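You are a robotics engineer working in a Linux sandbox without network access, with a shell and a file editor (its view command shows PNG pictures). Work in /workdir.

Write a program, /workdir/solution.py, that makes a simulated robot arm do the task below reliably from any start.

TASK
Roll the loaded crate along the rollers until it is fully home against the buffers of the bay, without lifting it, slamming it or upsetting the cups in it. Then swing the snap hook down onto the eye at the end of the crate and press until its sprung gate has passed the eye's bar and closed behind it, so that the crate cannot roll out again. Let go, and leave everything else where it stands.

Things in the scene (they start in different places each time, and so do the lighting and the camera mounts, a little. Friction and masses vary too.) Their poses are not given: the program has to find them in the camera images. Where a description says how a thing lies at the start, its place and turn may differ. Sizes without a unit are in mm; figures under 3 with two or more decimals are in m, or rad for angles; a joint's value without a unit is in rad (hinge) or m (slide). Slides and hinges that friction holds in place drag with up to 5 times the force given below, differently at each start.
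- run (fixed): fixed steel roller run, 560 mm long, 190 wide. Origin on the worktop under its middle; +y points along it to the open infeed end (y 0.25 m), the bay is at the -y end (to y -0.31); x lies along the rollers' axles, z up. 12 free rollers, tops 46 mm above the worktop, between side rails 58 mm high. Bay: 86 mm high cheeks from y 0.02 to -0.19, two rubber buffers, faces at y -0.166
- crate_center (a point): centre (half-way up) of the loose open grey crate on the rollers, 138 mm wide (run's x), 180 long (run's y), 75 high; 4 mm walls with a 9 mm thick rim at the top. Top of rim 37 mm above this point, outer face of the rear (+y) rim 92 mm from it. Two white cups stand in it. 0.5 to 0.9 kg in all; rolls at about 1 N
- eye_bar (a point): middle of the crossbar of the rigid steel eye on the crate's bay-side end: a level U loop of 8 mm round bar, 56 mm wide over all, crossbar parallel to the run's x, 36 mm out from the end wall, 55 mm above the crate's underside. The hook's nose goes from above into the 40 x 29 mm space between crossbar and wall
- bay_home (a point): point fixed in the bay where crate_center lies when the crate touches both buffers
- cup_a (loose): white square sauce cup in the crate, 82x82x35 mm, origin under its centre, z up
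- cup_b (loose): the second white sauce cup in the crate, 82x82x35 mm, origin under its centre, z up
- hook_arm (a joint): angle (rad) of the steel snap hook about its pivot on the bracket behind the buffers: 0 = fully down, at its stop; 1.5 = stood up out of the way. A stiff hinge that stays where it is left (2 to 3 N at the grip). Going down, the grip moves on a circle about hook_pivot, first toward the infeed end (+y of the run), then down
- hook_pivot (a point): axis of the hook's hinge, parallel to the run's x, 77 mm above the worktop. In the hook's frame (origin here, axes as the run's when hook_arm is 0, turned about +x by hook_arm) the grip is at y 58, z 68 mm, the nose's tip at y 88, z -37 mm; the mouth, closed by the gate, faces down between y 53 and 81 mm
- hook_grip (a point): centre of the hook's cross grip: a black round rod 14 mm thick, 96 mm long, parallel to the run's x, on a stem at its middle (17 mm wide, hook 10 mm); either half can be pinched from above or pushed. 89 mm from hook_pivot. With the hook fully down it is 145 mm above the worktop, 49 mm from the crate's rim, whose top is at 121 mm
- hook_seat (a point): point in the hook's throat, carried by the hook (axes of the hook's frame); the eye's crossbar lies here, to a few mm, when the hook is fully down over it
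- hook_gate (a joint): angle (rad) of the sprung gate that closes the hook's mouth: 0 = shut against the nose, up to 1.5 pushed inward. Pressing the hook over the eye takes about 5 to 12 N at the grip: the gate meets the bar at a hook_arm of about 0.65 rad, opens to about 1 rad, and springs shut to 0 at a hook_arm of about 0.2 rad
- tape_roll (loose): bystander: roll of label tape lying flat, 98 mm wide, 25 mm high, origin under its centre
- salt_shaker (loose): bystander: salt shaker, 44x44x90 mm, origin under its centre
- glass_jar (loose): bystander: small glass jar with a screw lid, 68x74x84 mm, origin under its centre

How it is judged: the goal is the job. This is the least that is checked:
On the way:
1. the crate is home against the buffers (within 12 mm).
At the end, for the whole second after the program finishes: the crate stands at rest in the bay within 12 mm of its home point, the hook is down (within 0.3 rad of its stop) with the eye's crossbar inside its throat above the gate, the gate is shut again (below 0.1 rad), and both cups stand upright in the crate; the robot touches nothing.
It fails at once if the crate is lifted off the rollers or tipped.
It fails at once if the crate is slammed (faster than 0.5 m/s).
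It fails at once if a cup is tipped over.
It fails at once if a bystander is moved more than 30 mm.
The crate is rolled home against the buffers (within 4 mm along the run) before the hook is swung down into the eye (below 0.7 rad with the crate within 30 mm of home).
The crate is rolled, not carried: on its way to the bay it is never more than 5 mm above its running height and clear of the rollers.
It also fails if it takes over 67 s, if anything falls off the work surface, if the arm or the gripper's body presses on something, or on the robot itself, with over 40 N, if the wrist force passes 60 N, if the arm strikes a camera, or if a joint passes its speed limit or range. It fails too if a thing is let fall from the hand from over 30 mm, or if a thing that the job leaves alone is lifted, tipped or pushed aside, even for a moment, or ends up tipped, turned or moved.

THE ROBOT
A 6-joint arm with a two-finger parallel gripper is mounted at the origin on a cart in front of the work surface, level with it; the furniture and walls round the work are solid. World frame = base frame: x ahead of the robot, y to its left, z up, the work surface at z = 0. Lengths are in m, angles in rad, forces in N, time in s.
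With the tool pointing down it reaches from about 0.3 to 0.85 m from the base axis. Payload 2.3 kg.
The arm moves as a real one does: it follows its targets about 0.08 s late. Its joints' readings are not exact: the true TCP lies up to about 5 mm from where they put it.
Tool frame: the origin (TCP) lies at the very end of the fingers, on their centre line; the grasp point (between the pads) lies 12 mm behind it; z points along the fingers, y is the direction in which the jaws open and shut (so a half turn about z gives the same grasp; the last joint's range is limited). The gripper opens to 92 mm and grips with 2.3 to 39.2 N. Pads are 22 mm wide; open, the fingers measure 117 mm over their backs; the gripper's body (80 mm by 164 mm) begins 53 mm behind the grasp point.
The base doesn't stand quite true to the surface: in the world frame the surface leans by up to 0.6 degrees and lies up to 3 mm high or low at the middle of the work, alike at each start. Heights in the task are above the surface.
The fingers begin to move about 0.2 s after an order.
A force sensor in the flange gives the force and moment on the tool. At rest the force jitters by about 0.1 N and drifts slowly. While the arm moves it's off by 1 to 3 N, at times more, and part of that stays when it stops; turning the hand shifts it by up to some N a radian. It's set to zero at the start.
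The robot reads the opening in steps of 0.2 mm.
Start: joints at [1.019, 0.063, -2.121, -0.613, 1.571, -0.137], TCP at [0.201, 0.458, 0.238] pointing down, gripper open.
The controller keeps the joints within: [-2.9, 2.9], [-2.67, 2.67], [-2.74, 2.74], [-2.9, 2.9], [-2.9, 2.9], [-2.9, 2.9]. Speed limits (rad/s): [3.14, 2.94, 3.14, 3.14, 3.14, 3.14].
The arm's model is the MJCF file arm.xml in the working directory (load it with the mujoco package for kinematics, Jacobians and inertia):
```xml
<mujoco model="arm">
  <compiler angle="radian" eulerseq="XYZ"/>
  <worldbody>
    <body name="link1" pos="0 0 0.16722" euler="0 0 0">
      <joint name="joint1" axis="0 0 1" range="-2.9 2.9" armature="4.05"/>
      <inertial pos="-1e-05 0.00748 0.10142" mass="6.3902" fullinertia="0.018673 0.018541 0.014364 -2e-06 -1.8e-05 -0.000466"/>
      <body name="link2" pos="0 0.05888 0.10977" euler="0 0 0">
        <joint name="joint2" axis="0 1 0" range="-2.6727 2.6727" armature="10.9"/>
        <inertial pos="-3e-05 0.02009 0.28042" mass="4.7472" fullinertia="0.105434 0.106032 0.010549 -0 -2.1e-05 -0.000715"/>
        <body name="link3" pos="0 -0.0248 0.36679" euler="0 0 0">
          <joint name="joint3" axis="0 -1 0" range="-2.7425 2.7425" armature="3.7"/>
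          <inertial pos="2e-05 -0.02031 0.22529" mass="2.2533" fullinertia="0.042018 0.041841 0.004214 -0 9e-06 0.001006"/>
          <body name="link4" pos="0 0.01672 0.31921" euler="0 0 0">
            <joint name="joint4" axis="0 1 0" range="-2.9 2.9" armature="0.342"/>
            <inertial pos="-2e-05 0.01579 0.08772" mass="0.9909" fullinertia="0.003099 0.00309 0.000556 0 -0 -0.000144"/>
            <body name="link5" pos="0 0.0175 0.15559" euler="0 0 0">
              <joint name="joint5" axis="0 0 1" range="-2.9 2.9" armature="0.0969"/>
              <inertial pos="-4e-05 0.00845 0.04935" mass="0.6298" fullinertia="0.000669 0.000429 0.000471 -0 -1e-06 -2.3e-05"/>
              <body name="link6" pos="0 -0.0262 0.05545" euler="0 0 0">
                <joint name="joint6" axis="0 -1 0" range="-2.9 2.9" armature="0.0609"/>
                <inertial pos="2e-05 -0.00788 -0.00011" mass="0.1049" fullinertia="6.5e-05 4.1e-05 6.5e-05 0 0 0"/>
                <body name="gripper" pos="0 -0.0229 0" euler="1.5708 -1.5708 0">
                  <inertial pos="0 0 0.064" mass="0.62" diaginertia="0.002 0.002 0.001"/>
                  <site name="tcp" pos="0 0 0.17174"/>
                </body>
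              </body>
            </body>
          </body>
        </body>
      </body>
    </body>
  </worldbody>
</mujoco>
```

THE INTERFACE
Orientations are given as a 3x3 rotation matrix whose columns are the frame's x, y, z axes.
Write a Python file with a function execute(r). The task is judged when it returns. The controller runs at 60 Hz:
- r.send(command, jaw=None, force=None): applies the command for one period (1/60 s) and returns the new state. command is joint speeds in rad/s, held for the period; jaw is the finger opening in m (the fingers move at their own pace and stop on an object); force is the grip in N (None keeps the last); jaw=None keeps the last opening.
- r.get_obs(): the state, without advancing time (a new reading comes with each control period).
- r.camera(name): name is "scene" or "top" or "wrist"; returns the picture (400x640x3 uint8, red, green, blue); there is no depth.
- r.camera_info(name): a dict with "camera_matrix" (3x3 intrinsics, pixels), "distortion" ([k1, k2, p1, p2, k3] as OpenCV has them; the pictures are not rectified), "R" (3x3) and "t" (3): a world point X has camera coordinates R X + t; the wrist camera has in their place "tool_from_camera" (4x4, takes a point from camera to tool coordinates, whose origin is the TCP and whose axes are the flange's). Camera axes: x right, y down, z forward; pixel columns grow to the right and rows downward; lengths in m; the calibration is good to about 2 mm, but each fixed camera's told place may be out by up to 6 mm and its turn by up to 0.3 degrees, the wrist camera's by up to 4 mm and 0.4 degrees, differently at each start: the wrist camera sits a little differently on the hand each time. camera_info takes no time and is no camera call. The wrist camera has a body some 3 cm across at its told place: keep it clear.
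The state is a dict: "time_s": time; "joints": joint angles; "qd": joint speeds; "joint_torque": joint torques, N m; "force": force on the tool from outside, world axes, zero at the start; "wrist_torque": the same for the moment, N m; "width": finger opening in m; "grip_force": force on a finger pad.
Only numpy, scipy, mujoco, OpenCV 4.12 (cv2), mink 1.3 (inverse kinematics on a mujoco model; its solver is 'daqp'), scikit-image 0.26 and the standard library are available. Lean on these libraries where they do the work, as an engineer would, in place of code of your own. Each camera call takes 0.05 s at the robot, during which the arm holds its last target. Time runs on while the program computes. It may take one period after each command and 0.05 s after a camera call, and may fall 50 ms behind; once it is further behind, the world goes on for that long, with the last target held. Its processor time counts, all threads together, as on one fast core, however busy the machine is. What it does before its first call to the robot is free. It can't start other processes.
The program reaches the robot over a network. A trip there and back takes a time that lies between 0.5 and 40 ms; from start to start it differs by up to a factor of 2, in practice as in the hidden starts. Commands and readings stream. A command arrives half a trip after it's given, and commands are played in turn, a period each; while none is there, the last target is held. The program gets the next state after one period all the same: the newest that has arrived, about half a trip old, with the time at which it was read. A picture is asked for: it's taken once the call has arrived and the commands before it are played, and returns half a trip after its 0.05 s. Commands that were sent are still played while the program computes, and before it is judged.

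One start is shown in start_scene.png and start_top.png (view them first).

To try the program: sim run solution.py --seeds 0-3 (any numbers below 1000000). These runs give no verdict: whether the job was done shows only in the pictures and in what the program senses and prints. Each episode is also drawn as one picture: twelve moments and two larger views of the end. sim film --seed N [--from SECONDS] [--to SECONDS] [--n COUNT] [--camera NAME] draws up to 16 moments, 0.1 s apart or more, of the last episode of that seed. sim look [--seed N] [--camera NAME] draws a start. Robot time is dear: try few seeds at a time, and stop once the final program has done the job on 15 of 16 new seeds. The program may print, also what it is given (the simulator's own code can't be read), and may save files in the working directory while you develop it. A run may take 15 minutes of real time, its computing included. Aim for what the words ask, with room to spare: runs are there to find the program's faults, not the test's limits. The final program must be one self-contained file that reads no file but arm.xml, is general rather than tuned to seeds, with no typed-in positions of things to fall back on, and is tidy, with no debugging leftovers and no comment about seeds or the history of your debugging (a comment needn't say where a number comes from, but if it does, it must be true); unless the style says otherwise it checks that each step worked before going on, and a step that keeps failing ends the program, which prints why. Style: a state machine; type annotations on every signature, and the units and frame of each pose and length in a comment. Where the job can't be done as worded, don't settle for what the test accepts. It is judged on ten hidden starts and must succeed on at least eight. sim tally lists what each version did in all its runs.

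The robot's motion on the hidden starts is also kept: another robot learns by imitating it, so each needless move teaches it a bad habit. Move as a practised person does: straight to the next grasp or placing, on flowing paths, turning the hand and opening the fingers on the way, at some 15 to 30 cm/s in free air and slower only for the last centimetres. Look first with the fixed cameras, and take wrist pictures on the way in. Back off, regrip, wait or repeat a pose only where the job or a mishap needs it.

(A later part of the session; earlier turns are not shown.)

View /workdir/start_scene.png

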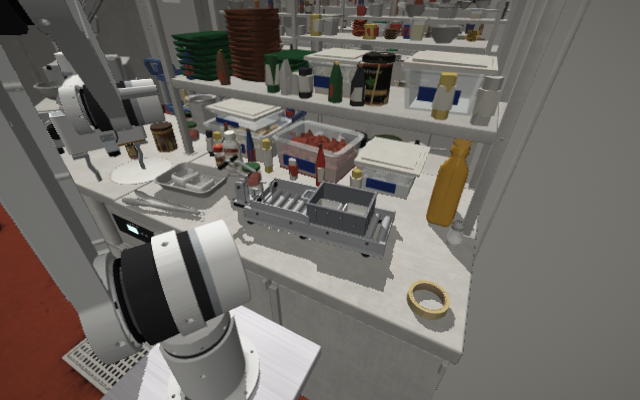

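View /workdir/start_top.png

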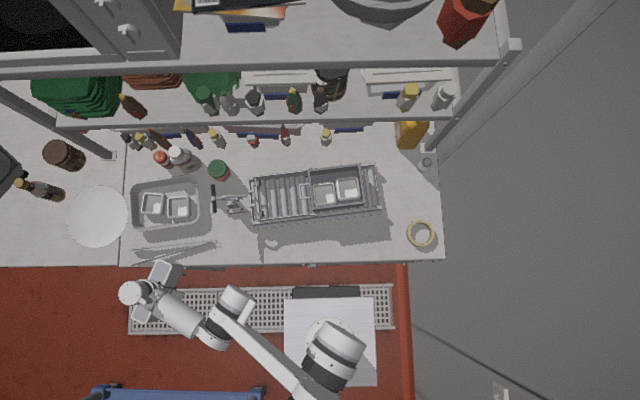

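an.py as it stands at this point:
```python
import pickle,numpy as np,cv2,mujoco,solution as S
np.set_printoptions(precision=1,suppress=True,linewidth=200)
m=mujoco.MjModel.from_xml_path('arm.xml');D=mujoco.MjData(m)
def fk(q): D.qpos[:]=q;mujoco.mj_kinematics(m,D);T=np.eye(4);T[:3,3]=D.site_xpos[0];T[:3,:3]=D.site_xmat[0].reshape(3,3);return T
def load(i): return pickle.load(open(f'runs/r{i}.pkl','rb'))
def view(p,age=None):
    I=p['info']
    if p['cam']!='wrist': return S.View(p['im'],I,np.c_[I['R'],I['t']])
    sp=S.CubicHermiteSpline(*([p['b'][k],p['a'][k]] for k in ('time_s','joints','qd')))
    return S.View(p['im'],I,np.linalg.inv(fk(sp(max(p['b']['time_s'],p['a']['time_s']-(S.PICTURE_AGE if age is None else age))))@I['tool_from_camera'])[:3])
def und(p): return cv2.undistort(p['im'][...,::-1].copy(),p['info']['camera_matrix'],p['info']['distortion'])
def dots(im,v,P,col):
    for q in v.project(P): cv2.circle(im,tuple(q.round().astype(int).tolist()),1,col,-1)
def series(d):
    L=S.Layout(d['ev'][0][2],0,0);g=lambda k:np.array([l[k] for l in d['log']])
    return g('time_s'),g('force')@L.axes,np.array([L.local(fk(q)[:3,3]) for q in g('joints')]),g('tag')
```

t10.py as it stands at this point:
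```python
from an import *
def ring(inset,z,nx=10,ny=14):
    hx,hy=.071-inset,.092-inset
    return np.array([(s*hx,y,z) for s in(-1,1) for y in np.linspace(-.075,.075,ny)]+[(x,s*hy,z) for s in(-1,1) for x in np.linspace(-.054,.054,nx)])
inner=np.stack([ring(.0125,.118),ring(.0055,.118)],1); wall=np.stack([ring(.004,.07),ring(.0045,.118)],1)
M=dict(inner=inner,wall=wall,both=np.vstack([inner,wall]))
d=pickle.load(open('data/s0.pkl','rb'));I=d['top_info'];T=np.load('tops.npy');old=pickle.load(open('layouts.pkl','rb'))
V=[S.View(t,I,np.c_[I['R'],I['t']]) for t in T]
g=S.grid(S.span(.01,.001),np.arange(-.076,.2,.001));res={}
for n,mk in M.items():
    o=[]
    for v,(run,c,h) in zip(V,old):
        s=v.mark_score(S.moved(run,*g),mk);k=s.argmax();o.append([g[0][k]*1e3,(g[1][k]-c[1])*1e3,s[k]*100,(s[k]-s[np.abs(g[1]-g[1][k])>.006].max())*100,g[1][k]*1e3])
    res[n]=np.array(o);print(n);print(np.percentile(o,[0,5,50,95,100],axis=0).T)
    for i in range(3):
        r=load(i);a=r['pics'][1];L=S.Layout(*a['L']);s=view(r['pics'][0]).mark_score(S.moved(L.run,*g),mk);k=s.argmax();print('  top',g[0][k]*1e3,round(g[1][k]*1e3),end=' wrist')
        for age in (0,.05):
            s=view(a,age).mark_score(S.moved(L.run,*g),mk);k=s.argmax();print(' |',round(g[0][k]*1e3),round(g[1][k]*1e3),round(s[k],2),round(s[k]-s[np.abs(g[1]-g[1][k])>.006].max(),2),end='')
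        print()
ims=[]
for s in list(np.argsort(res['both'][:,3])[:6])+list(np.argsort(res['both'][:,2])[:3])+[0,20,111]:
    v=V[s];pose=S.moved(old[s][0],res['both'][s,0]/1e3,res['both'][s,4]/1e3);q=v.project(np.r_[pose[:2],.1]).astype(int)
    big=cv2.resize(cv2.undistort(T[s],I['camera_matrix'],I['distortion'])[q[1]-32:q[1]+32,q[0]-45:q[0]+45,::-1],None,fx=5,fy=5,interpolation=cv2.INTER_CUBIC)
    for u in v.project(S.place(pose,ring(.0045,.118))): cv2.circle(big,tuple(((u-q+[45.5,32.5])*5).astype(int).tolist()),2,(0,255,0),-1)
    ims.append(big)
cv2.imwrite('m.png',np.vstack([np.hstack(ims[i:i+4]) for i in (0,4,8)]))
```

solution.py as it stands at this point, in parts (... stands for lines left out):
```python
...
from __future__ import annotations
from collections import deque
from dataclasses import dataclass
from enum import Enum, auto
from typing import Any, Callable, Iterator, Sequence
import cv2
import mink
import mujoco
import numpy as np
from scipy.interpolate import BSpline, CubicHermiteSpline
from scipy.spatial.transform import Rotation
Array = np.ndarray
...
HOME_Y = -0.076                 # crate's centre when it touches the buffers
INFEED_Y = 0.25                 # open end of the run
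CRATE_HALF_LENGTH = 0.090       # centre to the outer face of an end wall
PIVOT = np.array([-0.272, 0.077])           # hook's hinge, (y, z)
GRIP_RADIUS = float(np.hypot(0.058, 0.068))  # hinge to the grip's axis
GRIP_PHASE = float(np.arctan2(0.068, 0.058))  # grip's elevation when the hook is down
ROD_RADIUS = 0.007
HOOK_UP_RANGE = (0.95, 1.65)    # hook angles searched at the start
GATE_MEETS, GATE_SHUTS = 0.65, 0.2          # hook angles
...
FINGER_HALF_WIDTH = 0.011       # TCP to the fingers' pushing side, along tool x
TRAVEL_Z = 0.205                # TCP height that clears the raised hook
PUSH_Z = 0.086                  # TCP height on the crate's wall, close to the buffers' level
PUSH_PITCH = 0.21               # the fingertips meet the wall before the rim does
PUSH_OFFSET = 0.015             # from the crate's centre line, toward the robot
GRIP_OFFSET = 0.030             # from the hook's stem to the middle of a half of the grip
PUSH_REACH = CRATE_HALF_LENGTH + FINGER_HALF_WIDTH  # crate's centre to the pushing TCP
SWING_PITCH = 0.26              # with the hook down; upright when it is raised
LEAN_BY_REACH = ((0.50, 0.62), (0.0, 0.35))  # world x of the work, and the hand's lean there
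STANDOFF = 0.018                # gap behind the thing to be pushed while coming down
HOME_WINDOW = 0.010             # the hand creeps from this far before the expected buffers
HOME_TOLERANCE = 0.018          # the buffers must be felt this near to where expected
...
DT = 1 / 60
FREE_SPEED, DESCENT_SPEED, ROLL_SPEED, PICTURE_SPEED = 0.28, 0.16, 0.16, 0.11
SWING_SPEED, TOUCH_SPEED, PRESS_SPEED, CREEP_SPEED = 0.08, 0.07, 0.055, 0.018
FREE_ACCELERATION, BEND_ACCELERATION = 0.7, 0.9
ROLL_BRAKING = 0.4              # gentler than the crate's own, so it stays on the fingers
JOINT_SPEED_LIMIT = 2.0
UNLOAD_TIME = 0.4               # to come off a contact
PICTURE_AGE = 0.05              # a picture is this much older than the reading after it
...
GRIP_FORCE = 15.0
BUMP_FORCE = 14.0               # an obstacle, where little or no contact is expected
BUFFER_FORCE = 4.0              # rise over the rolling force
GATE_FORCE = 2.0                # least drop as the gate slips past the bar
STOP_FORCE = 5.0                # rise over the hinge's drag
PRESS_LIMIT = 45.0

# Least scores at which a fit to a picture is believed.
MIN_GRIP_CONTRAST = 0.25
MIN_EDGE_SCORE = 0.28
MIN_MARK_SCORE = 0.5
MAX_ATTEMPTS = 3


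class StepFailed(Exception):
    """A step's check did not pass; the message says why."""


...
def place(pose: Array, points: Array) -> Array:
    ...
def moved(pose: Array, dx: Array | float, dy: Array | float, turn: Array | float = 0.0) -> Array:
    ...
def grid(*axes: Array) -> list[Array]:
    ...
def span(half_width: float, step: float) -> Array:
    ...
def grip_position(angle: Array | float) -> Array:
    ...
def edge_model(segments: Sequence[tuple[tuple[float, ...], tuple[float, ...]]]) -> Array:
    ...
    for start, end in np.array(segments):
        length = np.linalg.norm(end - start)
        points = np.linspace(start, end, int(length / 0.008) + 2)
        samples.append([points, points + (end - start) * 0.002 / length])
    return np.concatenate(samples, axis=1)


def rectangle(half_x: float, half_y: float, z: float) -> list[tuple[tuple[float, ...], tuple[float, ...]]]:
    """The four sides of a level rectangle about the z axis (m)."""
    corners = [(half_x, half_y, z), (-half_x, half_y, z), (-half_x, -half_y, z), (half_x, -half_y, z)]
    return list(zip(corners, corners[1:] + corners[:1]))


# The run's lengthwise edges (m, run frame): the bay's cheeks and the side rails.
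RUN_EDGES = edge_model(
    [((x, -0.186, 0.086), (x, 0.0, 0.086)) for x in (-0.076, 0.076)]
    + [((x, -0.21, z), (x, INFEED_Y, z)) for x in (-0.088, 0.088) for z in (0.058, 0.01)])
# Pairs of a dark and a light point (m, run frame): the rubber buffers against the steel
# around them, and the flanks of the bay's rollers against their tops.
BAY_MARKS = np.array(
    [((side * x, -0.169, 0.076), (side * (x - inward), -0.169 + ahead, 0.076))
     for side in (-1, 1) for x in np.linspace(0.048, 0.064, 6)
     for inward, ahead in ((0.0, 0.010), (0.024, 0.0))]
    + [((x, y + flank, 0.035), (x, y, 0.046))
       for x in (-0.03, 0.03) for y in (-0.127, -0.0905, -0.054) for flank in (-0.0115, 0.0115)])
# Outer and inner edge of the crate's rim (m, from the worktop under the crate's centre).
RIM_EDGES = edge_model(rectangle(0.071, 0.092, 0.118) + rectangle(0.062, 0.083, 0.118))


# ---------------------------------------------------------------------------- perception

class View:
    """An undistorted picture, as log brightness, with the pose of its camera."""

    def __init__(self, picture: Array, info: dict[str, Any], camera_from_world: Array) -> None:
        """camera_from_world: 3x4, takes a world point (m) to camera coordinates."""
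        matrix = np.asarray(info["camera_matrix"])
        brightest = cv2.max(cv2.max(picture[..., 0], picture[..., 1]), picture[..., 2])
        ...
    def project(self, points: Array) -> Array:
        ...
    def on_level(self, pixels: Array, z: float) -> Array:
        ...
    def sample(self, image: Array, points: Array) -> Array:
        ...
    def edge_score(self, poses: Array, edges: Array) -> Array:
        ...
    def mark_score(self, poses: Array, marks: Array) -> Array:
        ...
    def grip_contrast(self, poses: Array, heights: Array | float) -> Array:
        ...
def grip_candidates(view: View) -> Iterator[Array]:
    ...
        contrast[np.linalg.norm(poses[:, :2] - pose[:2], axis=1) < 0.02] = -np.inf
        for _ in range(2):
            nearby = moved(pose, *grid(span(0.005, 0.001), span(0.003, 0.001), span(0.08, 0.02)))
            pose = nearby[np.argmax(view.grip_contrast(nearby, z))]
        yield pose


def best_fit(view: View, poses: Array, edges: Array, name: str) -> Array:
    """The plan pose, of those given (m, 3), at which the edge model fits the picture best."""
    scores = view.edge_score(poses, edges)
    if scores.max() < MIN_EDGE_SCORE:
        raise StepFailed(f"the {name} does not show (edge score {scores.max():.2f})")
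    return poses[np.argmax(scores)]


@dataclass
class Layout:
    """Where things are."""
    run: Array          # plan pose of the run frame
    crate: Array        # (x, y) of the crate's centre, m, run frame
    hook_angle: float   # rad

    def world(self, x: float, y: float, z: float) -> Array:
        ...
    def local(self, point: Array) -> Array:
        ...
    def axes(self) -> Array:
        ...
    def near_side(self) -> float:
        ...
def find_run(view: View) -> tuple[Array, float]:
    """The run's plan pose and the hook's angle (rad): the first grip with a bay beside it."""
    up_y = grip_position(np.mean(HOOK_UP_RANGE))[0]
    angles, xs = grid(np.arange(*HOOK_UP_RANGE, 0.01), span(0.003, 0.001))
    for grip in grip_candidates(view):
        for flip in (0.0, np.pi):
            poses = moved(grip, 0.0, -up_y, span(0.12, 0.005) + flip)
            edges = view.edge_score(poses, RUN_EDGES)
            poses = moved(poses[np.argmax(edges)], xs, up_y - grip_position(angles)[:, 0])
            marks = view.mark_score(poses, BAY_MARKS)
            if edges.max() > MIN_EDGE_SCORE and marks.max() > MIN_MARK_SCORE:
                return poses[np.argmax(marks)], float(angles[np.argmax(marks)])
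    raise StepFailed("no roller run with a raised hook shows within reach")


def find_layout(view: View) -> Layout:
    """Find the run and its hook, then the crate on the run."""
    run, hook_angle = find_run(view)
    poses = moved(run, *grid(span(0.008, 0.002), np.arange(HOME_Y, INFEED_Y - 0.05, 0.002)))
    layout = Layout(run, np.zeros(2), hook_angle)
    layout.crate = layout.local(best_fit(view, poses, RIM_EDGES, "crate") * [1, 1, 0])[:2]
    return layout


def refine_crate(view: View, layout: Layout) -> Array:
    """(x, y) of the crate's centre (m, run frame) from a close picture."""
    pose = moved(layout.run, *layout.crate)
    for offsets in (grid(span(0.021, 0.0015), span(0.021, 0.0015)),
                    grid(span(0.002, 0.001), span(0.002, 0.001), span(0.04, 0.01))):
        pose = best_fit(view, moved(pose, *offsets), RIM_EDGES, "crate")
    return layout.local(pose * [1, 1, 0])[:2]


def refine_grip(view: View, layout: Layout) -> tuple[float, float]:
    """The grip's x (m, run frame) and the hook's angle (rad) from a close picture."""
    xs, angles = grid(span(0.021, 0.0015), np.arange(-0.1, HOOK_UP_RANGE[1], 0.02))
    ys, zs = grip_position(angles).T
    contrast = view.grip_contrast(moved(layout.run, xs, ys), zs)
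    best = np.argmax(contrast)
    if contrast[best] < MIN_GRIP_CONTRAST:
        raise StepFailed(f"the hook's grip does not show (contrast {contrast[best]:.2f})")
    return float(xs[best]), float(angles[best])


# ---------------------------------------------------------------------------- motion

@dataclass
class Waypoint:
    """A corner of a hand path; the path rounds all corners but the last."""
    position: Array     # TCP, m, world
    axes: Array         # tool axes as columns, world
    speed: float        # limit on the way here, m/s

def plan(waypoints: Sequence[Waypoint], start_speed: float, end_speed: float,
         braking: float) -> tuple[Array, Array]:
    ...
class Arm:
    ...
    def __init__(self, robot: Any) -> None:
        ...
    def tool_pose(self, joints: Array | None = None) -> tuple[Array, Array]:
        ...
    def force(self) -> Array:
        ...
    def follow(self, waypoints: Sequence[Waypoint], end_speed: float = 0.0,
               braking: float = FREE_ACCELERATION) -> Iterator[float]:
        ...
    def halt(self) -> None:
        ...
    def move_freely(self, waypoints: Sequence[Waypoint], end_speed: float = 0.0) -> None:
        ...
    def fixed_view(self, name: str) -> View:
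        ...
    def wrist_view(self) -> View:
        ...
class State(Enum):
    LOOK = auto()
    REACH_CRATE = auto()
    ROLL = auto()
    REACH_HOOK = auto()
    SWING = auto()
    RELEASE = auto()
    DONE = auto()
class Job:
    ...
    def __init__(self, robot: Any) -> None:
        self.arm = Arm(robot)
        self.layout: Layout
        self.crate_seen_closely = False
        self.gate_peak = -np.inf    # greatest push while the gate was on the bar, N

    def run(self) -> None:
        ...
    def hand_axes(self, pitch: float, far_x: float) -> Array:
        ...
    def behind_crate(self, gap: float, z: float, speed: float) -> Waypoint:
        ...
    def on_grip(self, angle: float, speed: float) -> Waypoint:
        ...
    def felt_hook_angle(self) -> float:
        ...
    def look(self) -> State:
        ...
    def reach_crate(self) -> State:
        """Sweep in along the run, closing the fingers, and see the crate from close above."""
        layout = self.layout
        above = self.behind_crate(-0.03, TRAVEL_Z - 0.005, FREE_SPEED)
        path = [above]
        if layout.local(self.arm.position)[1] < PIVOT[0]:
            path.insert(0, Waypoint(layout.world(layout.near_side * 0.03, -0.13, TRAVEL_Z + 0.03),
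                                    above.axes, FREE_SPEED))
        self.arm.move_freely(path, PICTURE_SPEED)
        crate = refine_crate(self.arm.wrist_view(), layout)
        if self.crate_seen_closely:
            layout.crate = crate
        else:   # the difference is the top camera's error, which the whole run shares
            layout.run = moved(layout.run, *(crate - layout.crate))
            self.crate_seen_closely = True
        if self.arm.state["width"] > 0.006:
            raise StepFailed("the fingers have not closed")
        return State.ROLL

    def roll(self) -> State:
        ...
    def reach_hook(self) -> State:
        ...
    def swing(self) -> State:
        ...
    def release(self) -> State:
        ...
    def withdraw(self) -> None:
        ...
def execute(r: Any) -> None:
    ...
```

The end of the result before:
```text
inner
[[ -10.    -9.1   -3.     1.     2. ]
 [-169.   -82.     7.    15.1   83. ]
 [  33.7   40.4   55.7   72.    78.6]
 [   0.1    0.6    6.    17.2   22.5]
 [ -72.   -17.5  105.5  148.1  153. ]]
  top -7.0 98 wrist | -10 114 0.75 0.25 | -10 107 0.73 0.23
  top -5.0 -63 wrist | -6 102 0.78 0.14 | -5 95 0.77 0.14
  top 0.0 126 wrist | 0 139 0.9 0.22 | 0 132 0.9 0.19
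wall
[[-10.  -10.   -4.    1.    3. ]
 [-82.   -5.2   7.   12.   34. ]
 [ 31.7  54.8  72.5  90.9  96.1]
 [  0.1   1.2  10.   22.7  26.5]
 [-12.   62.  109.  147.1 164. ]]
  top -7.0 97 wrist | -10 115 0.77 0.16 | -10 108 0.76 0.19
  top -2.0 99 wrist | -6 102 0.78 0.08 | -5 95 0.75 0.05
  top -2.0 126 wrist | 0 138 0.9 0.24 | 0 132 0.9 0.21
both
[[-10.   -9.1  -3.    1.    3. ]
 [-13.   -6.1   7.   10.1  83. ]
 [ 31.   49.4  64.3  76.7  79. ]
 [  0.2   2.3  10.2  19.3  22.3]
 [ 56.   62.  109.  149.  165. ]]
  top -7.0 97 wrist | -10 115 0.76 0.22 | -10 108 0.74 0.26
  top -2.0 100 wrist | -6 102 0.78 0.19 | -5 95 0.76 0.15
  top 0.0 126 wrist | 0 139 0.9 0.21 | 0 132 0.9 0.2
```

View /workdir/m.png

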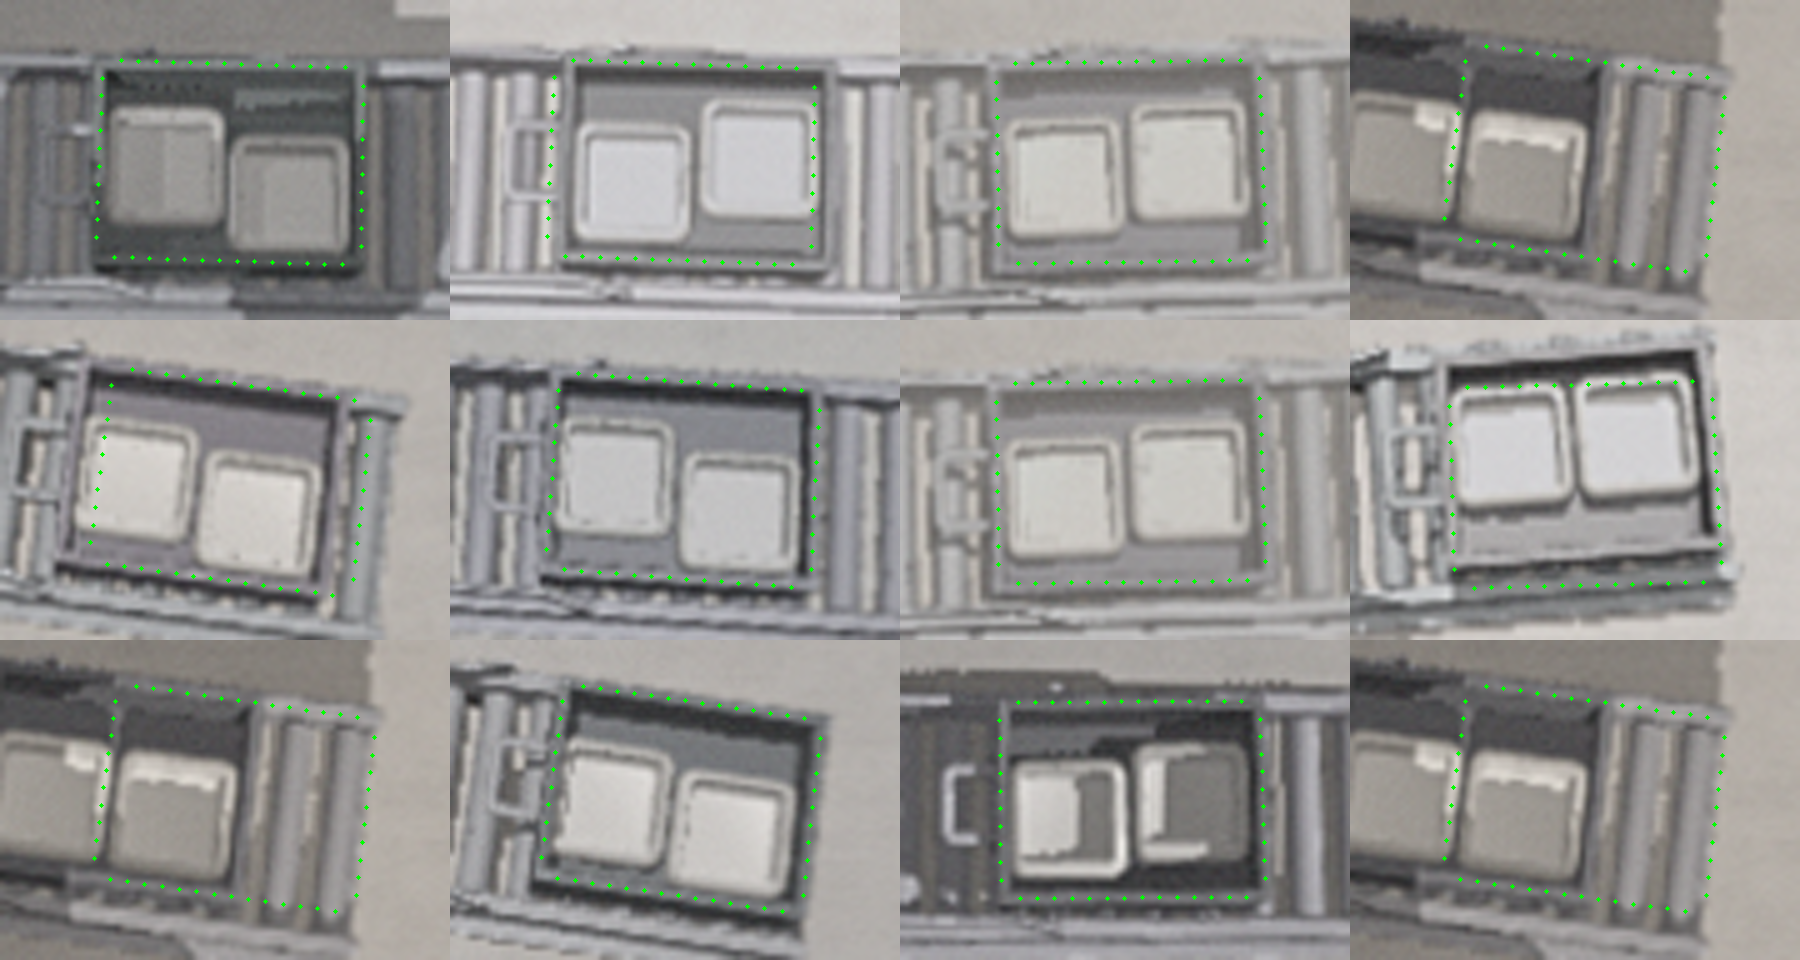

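```bash
cd /workdir; cat > t10.py <<'E'
from an import *
def ring(inset,z,nx=10,ny=14):
    hx,hy=.071-inset,.092-inset
    return np.array([(s*hx,y,z) for s in(-1,1) for y in np.linspace(-.075,.075,ny)]+[(x,s*hy,z) for s in(-1,1) for x in np.linspace(-.054,.054,nx)])
rim=ring(.005,.118,12,12)
inner=np.stack([ring(.0125,.118,12,12),rim],1); wall=np.stack([ring(.004,.07,12,12),rim],1)
cups=np.stack([rim,np.c_[rim[:,0]*.1,np.sign(rim[:,1])*.042+rim[:,1]*.1-.004*np.sign(rim[:,1]),rim[:,2]*0+.06]],1)
d=pickle.load(open('data/s0.pkl','rb'));I=d['top_info'];T=np.load('tops.npy');old=pickle.load(open('layouts.pkl','rb'))
V=[S.View(t,I,np.c_[I['R'],I['t']]) for t in T]
g=S.grid(S.span(.06,.004),np.arange(-.076,.2,.002));Sc=[];PP=[]
for v,(run,c,h) in zip(V,old):
    P=S.moved(S.moved(run,0,-.32),0,g[1]+.32,g[0]);PP.append(P)
    Sc.append([v.mark_score(P,m) for m in (inner,wall,cups)]+[v.edge_score(P,S.RIM_EDGES)])
Sc=np.array(Sc);K={}
for w in [(1,1,0,0),(1,1,1,0),(1,1,2,0),(0,1,1,0),(1,2,2,0),(1,1,1,2),(1,1,2,2)]:
    s=np.einsum('k,nkm->nm',np.array(w)/sum(w),Sc);k=s.argmax(1);mg=np.array([x[j]-x[np.abs(g[1]-g[1][j])>.007].max() for x,j in zip(s,k)]);K[w]=(k,mg)
    print(w,'turn',np.percentile(g[0][k]*57.3,[0,5,50,95,100]),'dy',np.percentile((g[1][k]-[o[1][1] for o in old])*1e3,[0,5,50,95,100]),'peak',np.percentile(s.max(1)*100,[0,50]),'margin',np.percentile(mg*100,[0,5,50]))
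k,mg=K[(1,1,2,0)];ims=[]
print([(w,np.nonzero(np.abs(g[1][K[w][0]]-g[1][k])>.005)[0]) for w in K])
for s in list(np.argsort(mg)[:12])+list(np.argsort(-np.abs(g[0][k]))[:5])+[0,20,111]:
    v=V[s];pose=PP[s][k[s]];q=v.project(np.r_[pose[:2],.1]).astype(int)
    big=cv2.resize(cv2.undistort(T[s],I['camera_matrix'],I['distortion'])[q[1]-32:q[1]+32,q[0]-45:q[0]+45,::-1],None,fx=4,fy=4,interpolation=cv2.INTER_CUBIC)
    for u in v.project(S.place(pose,ring(.0045,.118))): cv2.circle(big,tuple(((u-q+[45.5,32.5])*4).astype(int).tolist()),1,(0,255,0),-1)
    cv2.putText(big,str(s),(5,20),0,.6,(255,0,0),2);ims.append(big)
cv2.imwrite('m.png',np.vstack([np.hstack(ims[i:i+5]) for i in (0,5,10,15)]))
E
python t10.py
```

View /workdir/m.png

```text
(1, 1, 0, 0) turn [-0.2  0.   0.5  1.4  2.3] dy [-14.  -6.   8.  12.  82.] peak [32.1 61.8] margin [ 0.3  1.8 12.2]
(1, 1, 1, 0) turn [-0.5 -0.2  0.5  1.2  2.1] dy [-14.  -8.   6.  10.  12.] peak [38.2 63.2] margin [ 0.3  5.2 11.9]
(1, 1, 2, 0) turn [-2.8 -0.2  0.2  1.1  2.1] dy [-30.  -8.   6.  10.  18.] peak [46.1 65.2] margin [ 0.2  3.4 10.3]
(0, 1, 1, 0) turn [-0.5 -0.2  0.2  1.1  2.1] dy [-28.   -8.1   6.   10.   18. ] peak [51.  69.8] margin [ 0.4  1.6 10. ]
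(1, 2, 2, 0) turn [-0.5 -0.2  0.3  1.1  2.1] dy [-14.  -8.   6.  10.  16.] peak [44.1 65.2] margin [ 1.2  4.  11.3]
(1, 1, 1, 2) turn [-0.2 -0.   0.5  1.4  2.1] dy [-14.  -8.   6.  10.  12.] peak [39.2 58.6] margin [0.5 4.8 9.8]
(1, 1, 2, 2) turn [-2.8 -0.2  0.3  1.1  2.1] dy [-12.  -8.   6.  10.  16.] peak [42.8 60.3] margin [0.6 4.  8.9]
[((1, 1, 0, 0), array([ 18,  20,  23,  40,  60,  71,  79,  93, 111])), ((1, 1, 1, 0), array([ 20,  23,  60,  79, 111])), ((1, 1, 2, 0), array([], dtype=int64)), ((0, 1, 1, 0), array([35])), ((1, 2, 2, 0), array([20, 60])), ((1, 1, 1, 2), array([20, 23, 60, 79])), ((1, 1, 2, 2), array([20, 60]))]
```

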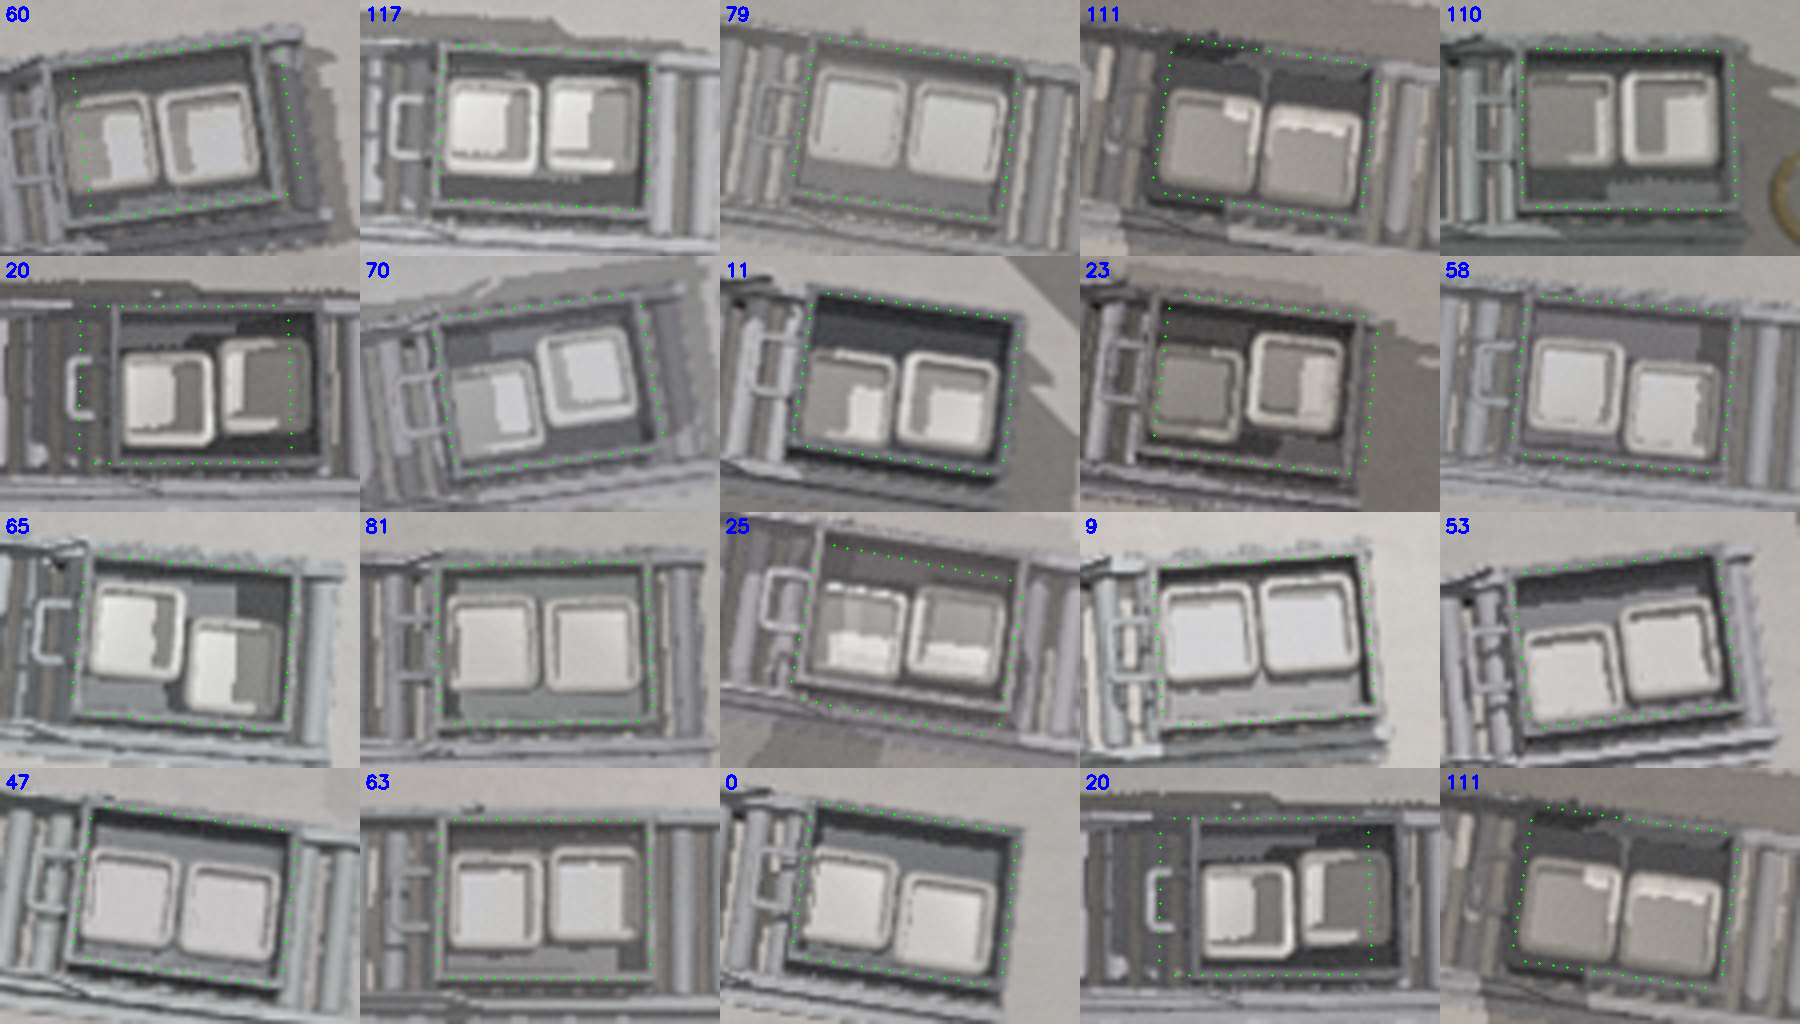

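```bash
cd /workdir; python - <<'E'
s=open('solution.py').read()
a=s.index('def rectangle('); b=s.index("# The run's lengthwise edges")
s=s[:a]+'''def crate_outline(inset: float, z: float) -> Array:
    """Points (n, 3), m, round the crate at height z, this far inside the rim's outer face."""
    along = np.linspace(-1, 1, 12)
    return np.array([(side * (0.071 - inset), 0.075 * t, z) for side in (-1, 1) for t in along]
                    + [(0.054 * t, side * (0.092 - inset), z) for side in (-1, 1) for t in along])


'''+s[b:]
a=s.index('# Outer and inner edge'); b=s.index('\n\n# ---------------------------------------------------------------------------- perception')
s=s[:a]+'''# Dark and light pairs on the crate (m, from the worktop under its centre). The rim's top is
# lighter than the inside next to it and than the walls below it, and darker than the cups.
RIM = crate_outline(0.005, 0.118)
RIM_MARKS = np.vstack([np.stack([crate_outline(0.0125, 0.118), RIM], axis=1),
                       np.stack([crate_outline(0.004, 0.07), RIM], axis=1)])
CUPS = RIM * [0.1, 0.1, 0.0] + np.sign(RIM) * [0.0, 0.038, 0.06]
CRATE_MARKS = np.vstack([RIM_MARKS, np.stack([RIM, CUPS], axis=1)])
'''+s[b:]
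a=s.index('def best_fit'); b=s.index('@dataclass\nclass Layout')
s=s[:a]+'''def fit_crate(view: View, poses: Array, marks: Array) -> Array:
    """The plan pose, of those given (m, 3), at which the crate's marks fit the picture best."""
    scores = view.mark_score(poses, marks)
    if scores.max() < MIN_CRATE_SCORE:
        raise StepFailed(f"the crate does not show (score {scores.max():.2f})")
    return poses[np.argmax(scores)]


'''+s[b:]
a=s.index('def find_layout'); b=s.index('def refine_grip')
s=s[:a]+'''def find_layout(view: View) -> Layout:
    """Find the run and its hook, then the crate; the line from grip to crate gives the run's yaw."""
    run, hook_angle = find_run(view)
    grip_y = grip_position(hook_angle)[0]
    grip = moved(run, 0.0, grip_y)
    turns, ys = grid(span(0.048, 0.004), np.arange(HOME_Y, INFEED_Y - 0.06, 0.002))
    crate = fit_crate(view, moved(grip, 0.0, ys - grip_y, turns), CRATE_MARKS)
    crate_y = grip_y + np.linalg.norm(crate[:2] - grip[:2])
    return Layout(moved(crate, 0.0, -crate_y), np.array([0.0, crate_y]), hook_angle)


def refine_crate(view: View, layout: Layout) -> Array:
    """(x, y) of the crate's centre (m, run frame) from a close picture."""
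    pose = moved(layout.run, *layout.crate)
    pose = fit_crate(view, moved(pose, *grid(span(0.022, 0.002), span(0.04, 0.002))), CRATE_MARKS)
    pose = fit_crate(view, moved(pose, *grid(span(0.003, 0.001), span(0.003, 0.001), span(0.03, 0.01))),
                     RIM_MARKS)
    return layout.local(pose * [1, 1, 0])[:2]


'''+s[b:]
s=s.replace('MIN_MARK_SCORE = 0.5','MIN_BAY_SCORE = 0.5\nMIN_CRATE_SCORE = 0.25').replace('MIN_MARK_SCORE','MIN_BAY_SCORE')
a=s.index('        if self.crate_seen_closely:'); b=s.index('        if self.arm.state["width"]')
s=s[:a]+'''        # The first time, the difference is the top camera's error, which the whole run shares.
        error = np.clip(crate - layout.crate, -self.run_doubt, self.run_doubt)
        layout.run, layout.crate = moved(layout.run, *error), crate - error
        self.run_doubt = 0.0
'''+s[b:]
s=s.replace("        self.crate_seen_closely = False\n        self.gate_peak = -np.inf    #","        self.run_doubt = TOP_CAMERA_ERROR   # how far a wrist picture may still move the run, m\n        self.gate_peak = -np.inf            #")
s=s.replace('MAX_ATTEMPTS = 3','TOP_CAMERA_ERROR = 0.012        # m, the most that is put down to its calibration\nMAX_ATTEMPTS = 3')
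open('solution.py','w').write(s)
E
cat > t10.py <<'E'
from an import *; import time
d=pickle.load(open('data/s0.pkl','rb'));I=d['top_info'];T=np.load('tops.npy');ims=[];out=[];tt=[]
for s in range(120):
    t=time.process_time();v=S.View(T[s],I,np.c_[I['R'],I['t']]);L=S.find_layout(v);tt.append(time.process_time()-t);pose=S.moved(L.run,*L.crate);q=v.project(np.r_[pose[:2],.1]).astype(int);out.append((L.run,L.crate,L.hook_angle))
    big=cv2.resize(cv2.undistort(T[s],I['camera_matrix'],I['distortion'])[q[1]-26:q[1]+26,q[0]-34:q[0]+34,::-1],None,fx=2.75,fy=2.75,interpolation=cv2.INTER_CUBIC)
    for u in v.project(S.place(pose,S.RIM)): cv2.circle(big,tuple(((u-q+[34.5,26.5])*2.75).astype(int).tolist()),1,(0,255,0),-1)
    ims.append(big)
cv2.imwrite('m.png',np.vstack([np.hstack(ims[i:i+10]) for i in range(0,120,10)]));print(np.max(tt));pickle.dump(out,open('layouts.pkl','wb'))
for i in range(3):
    r=load(i);L=S.find_layout(view(r['pics'][0]));t=time.process_time();c=S.refine_crate(view(r['pics'][1]),L);print(L.crate*1e3,c*1e3,time.process_time()-t)
E
python t10.py
```

View /workdir/m.png

```text
0.20154674900000025
[ 0. 96.] [ -3. 108.] 0.03428403799999913
[  0. 100.] [-3. 95.] 0.03502654100000058
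[  0. 126.] [ -0. 132.] 0.033647961999999865
```

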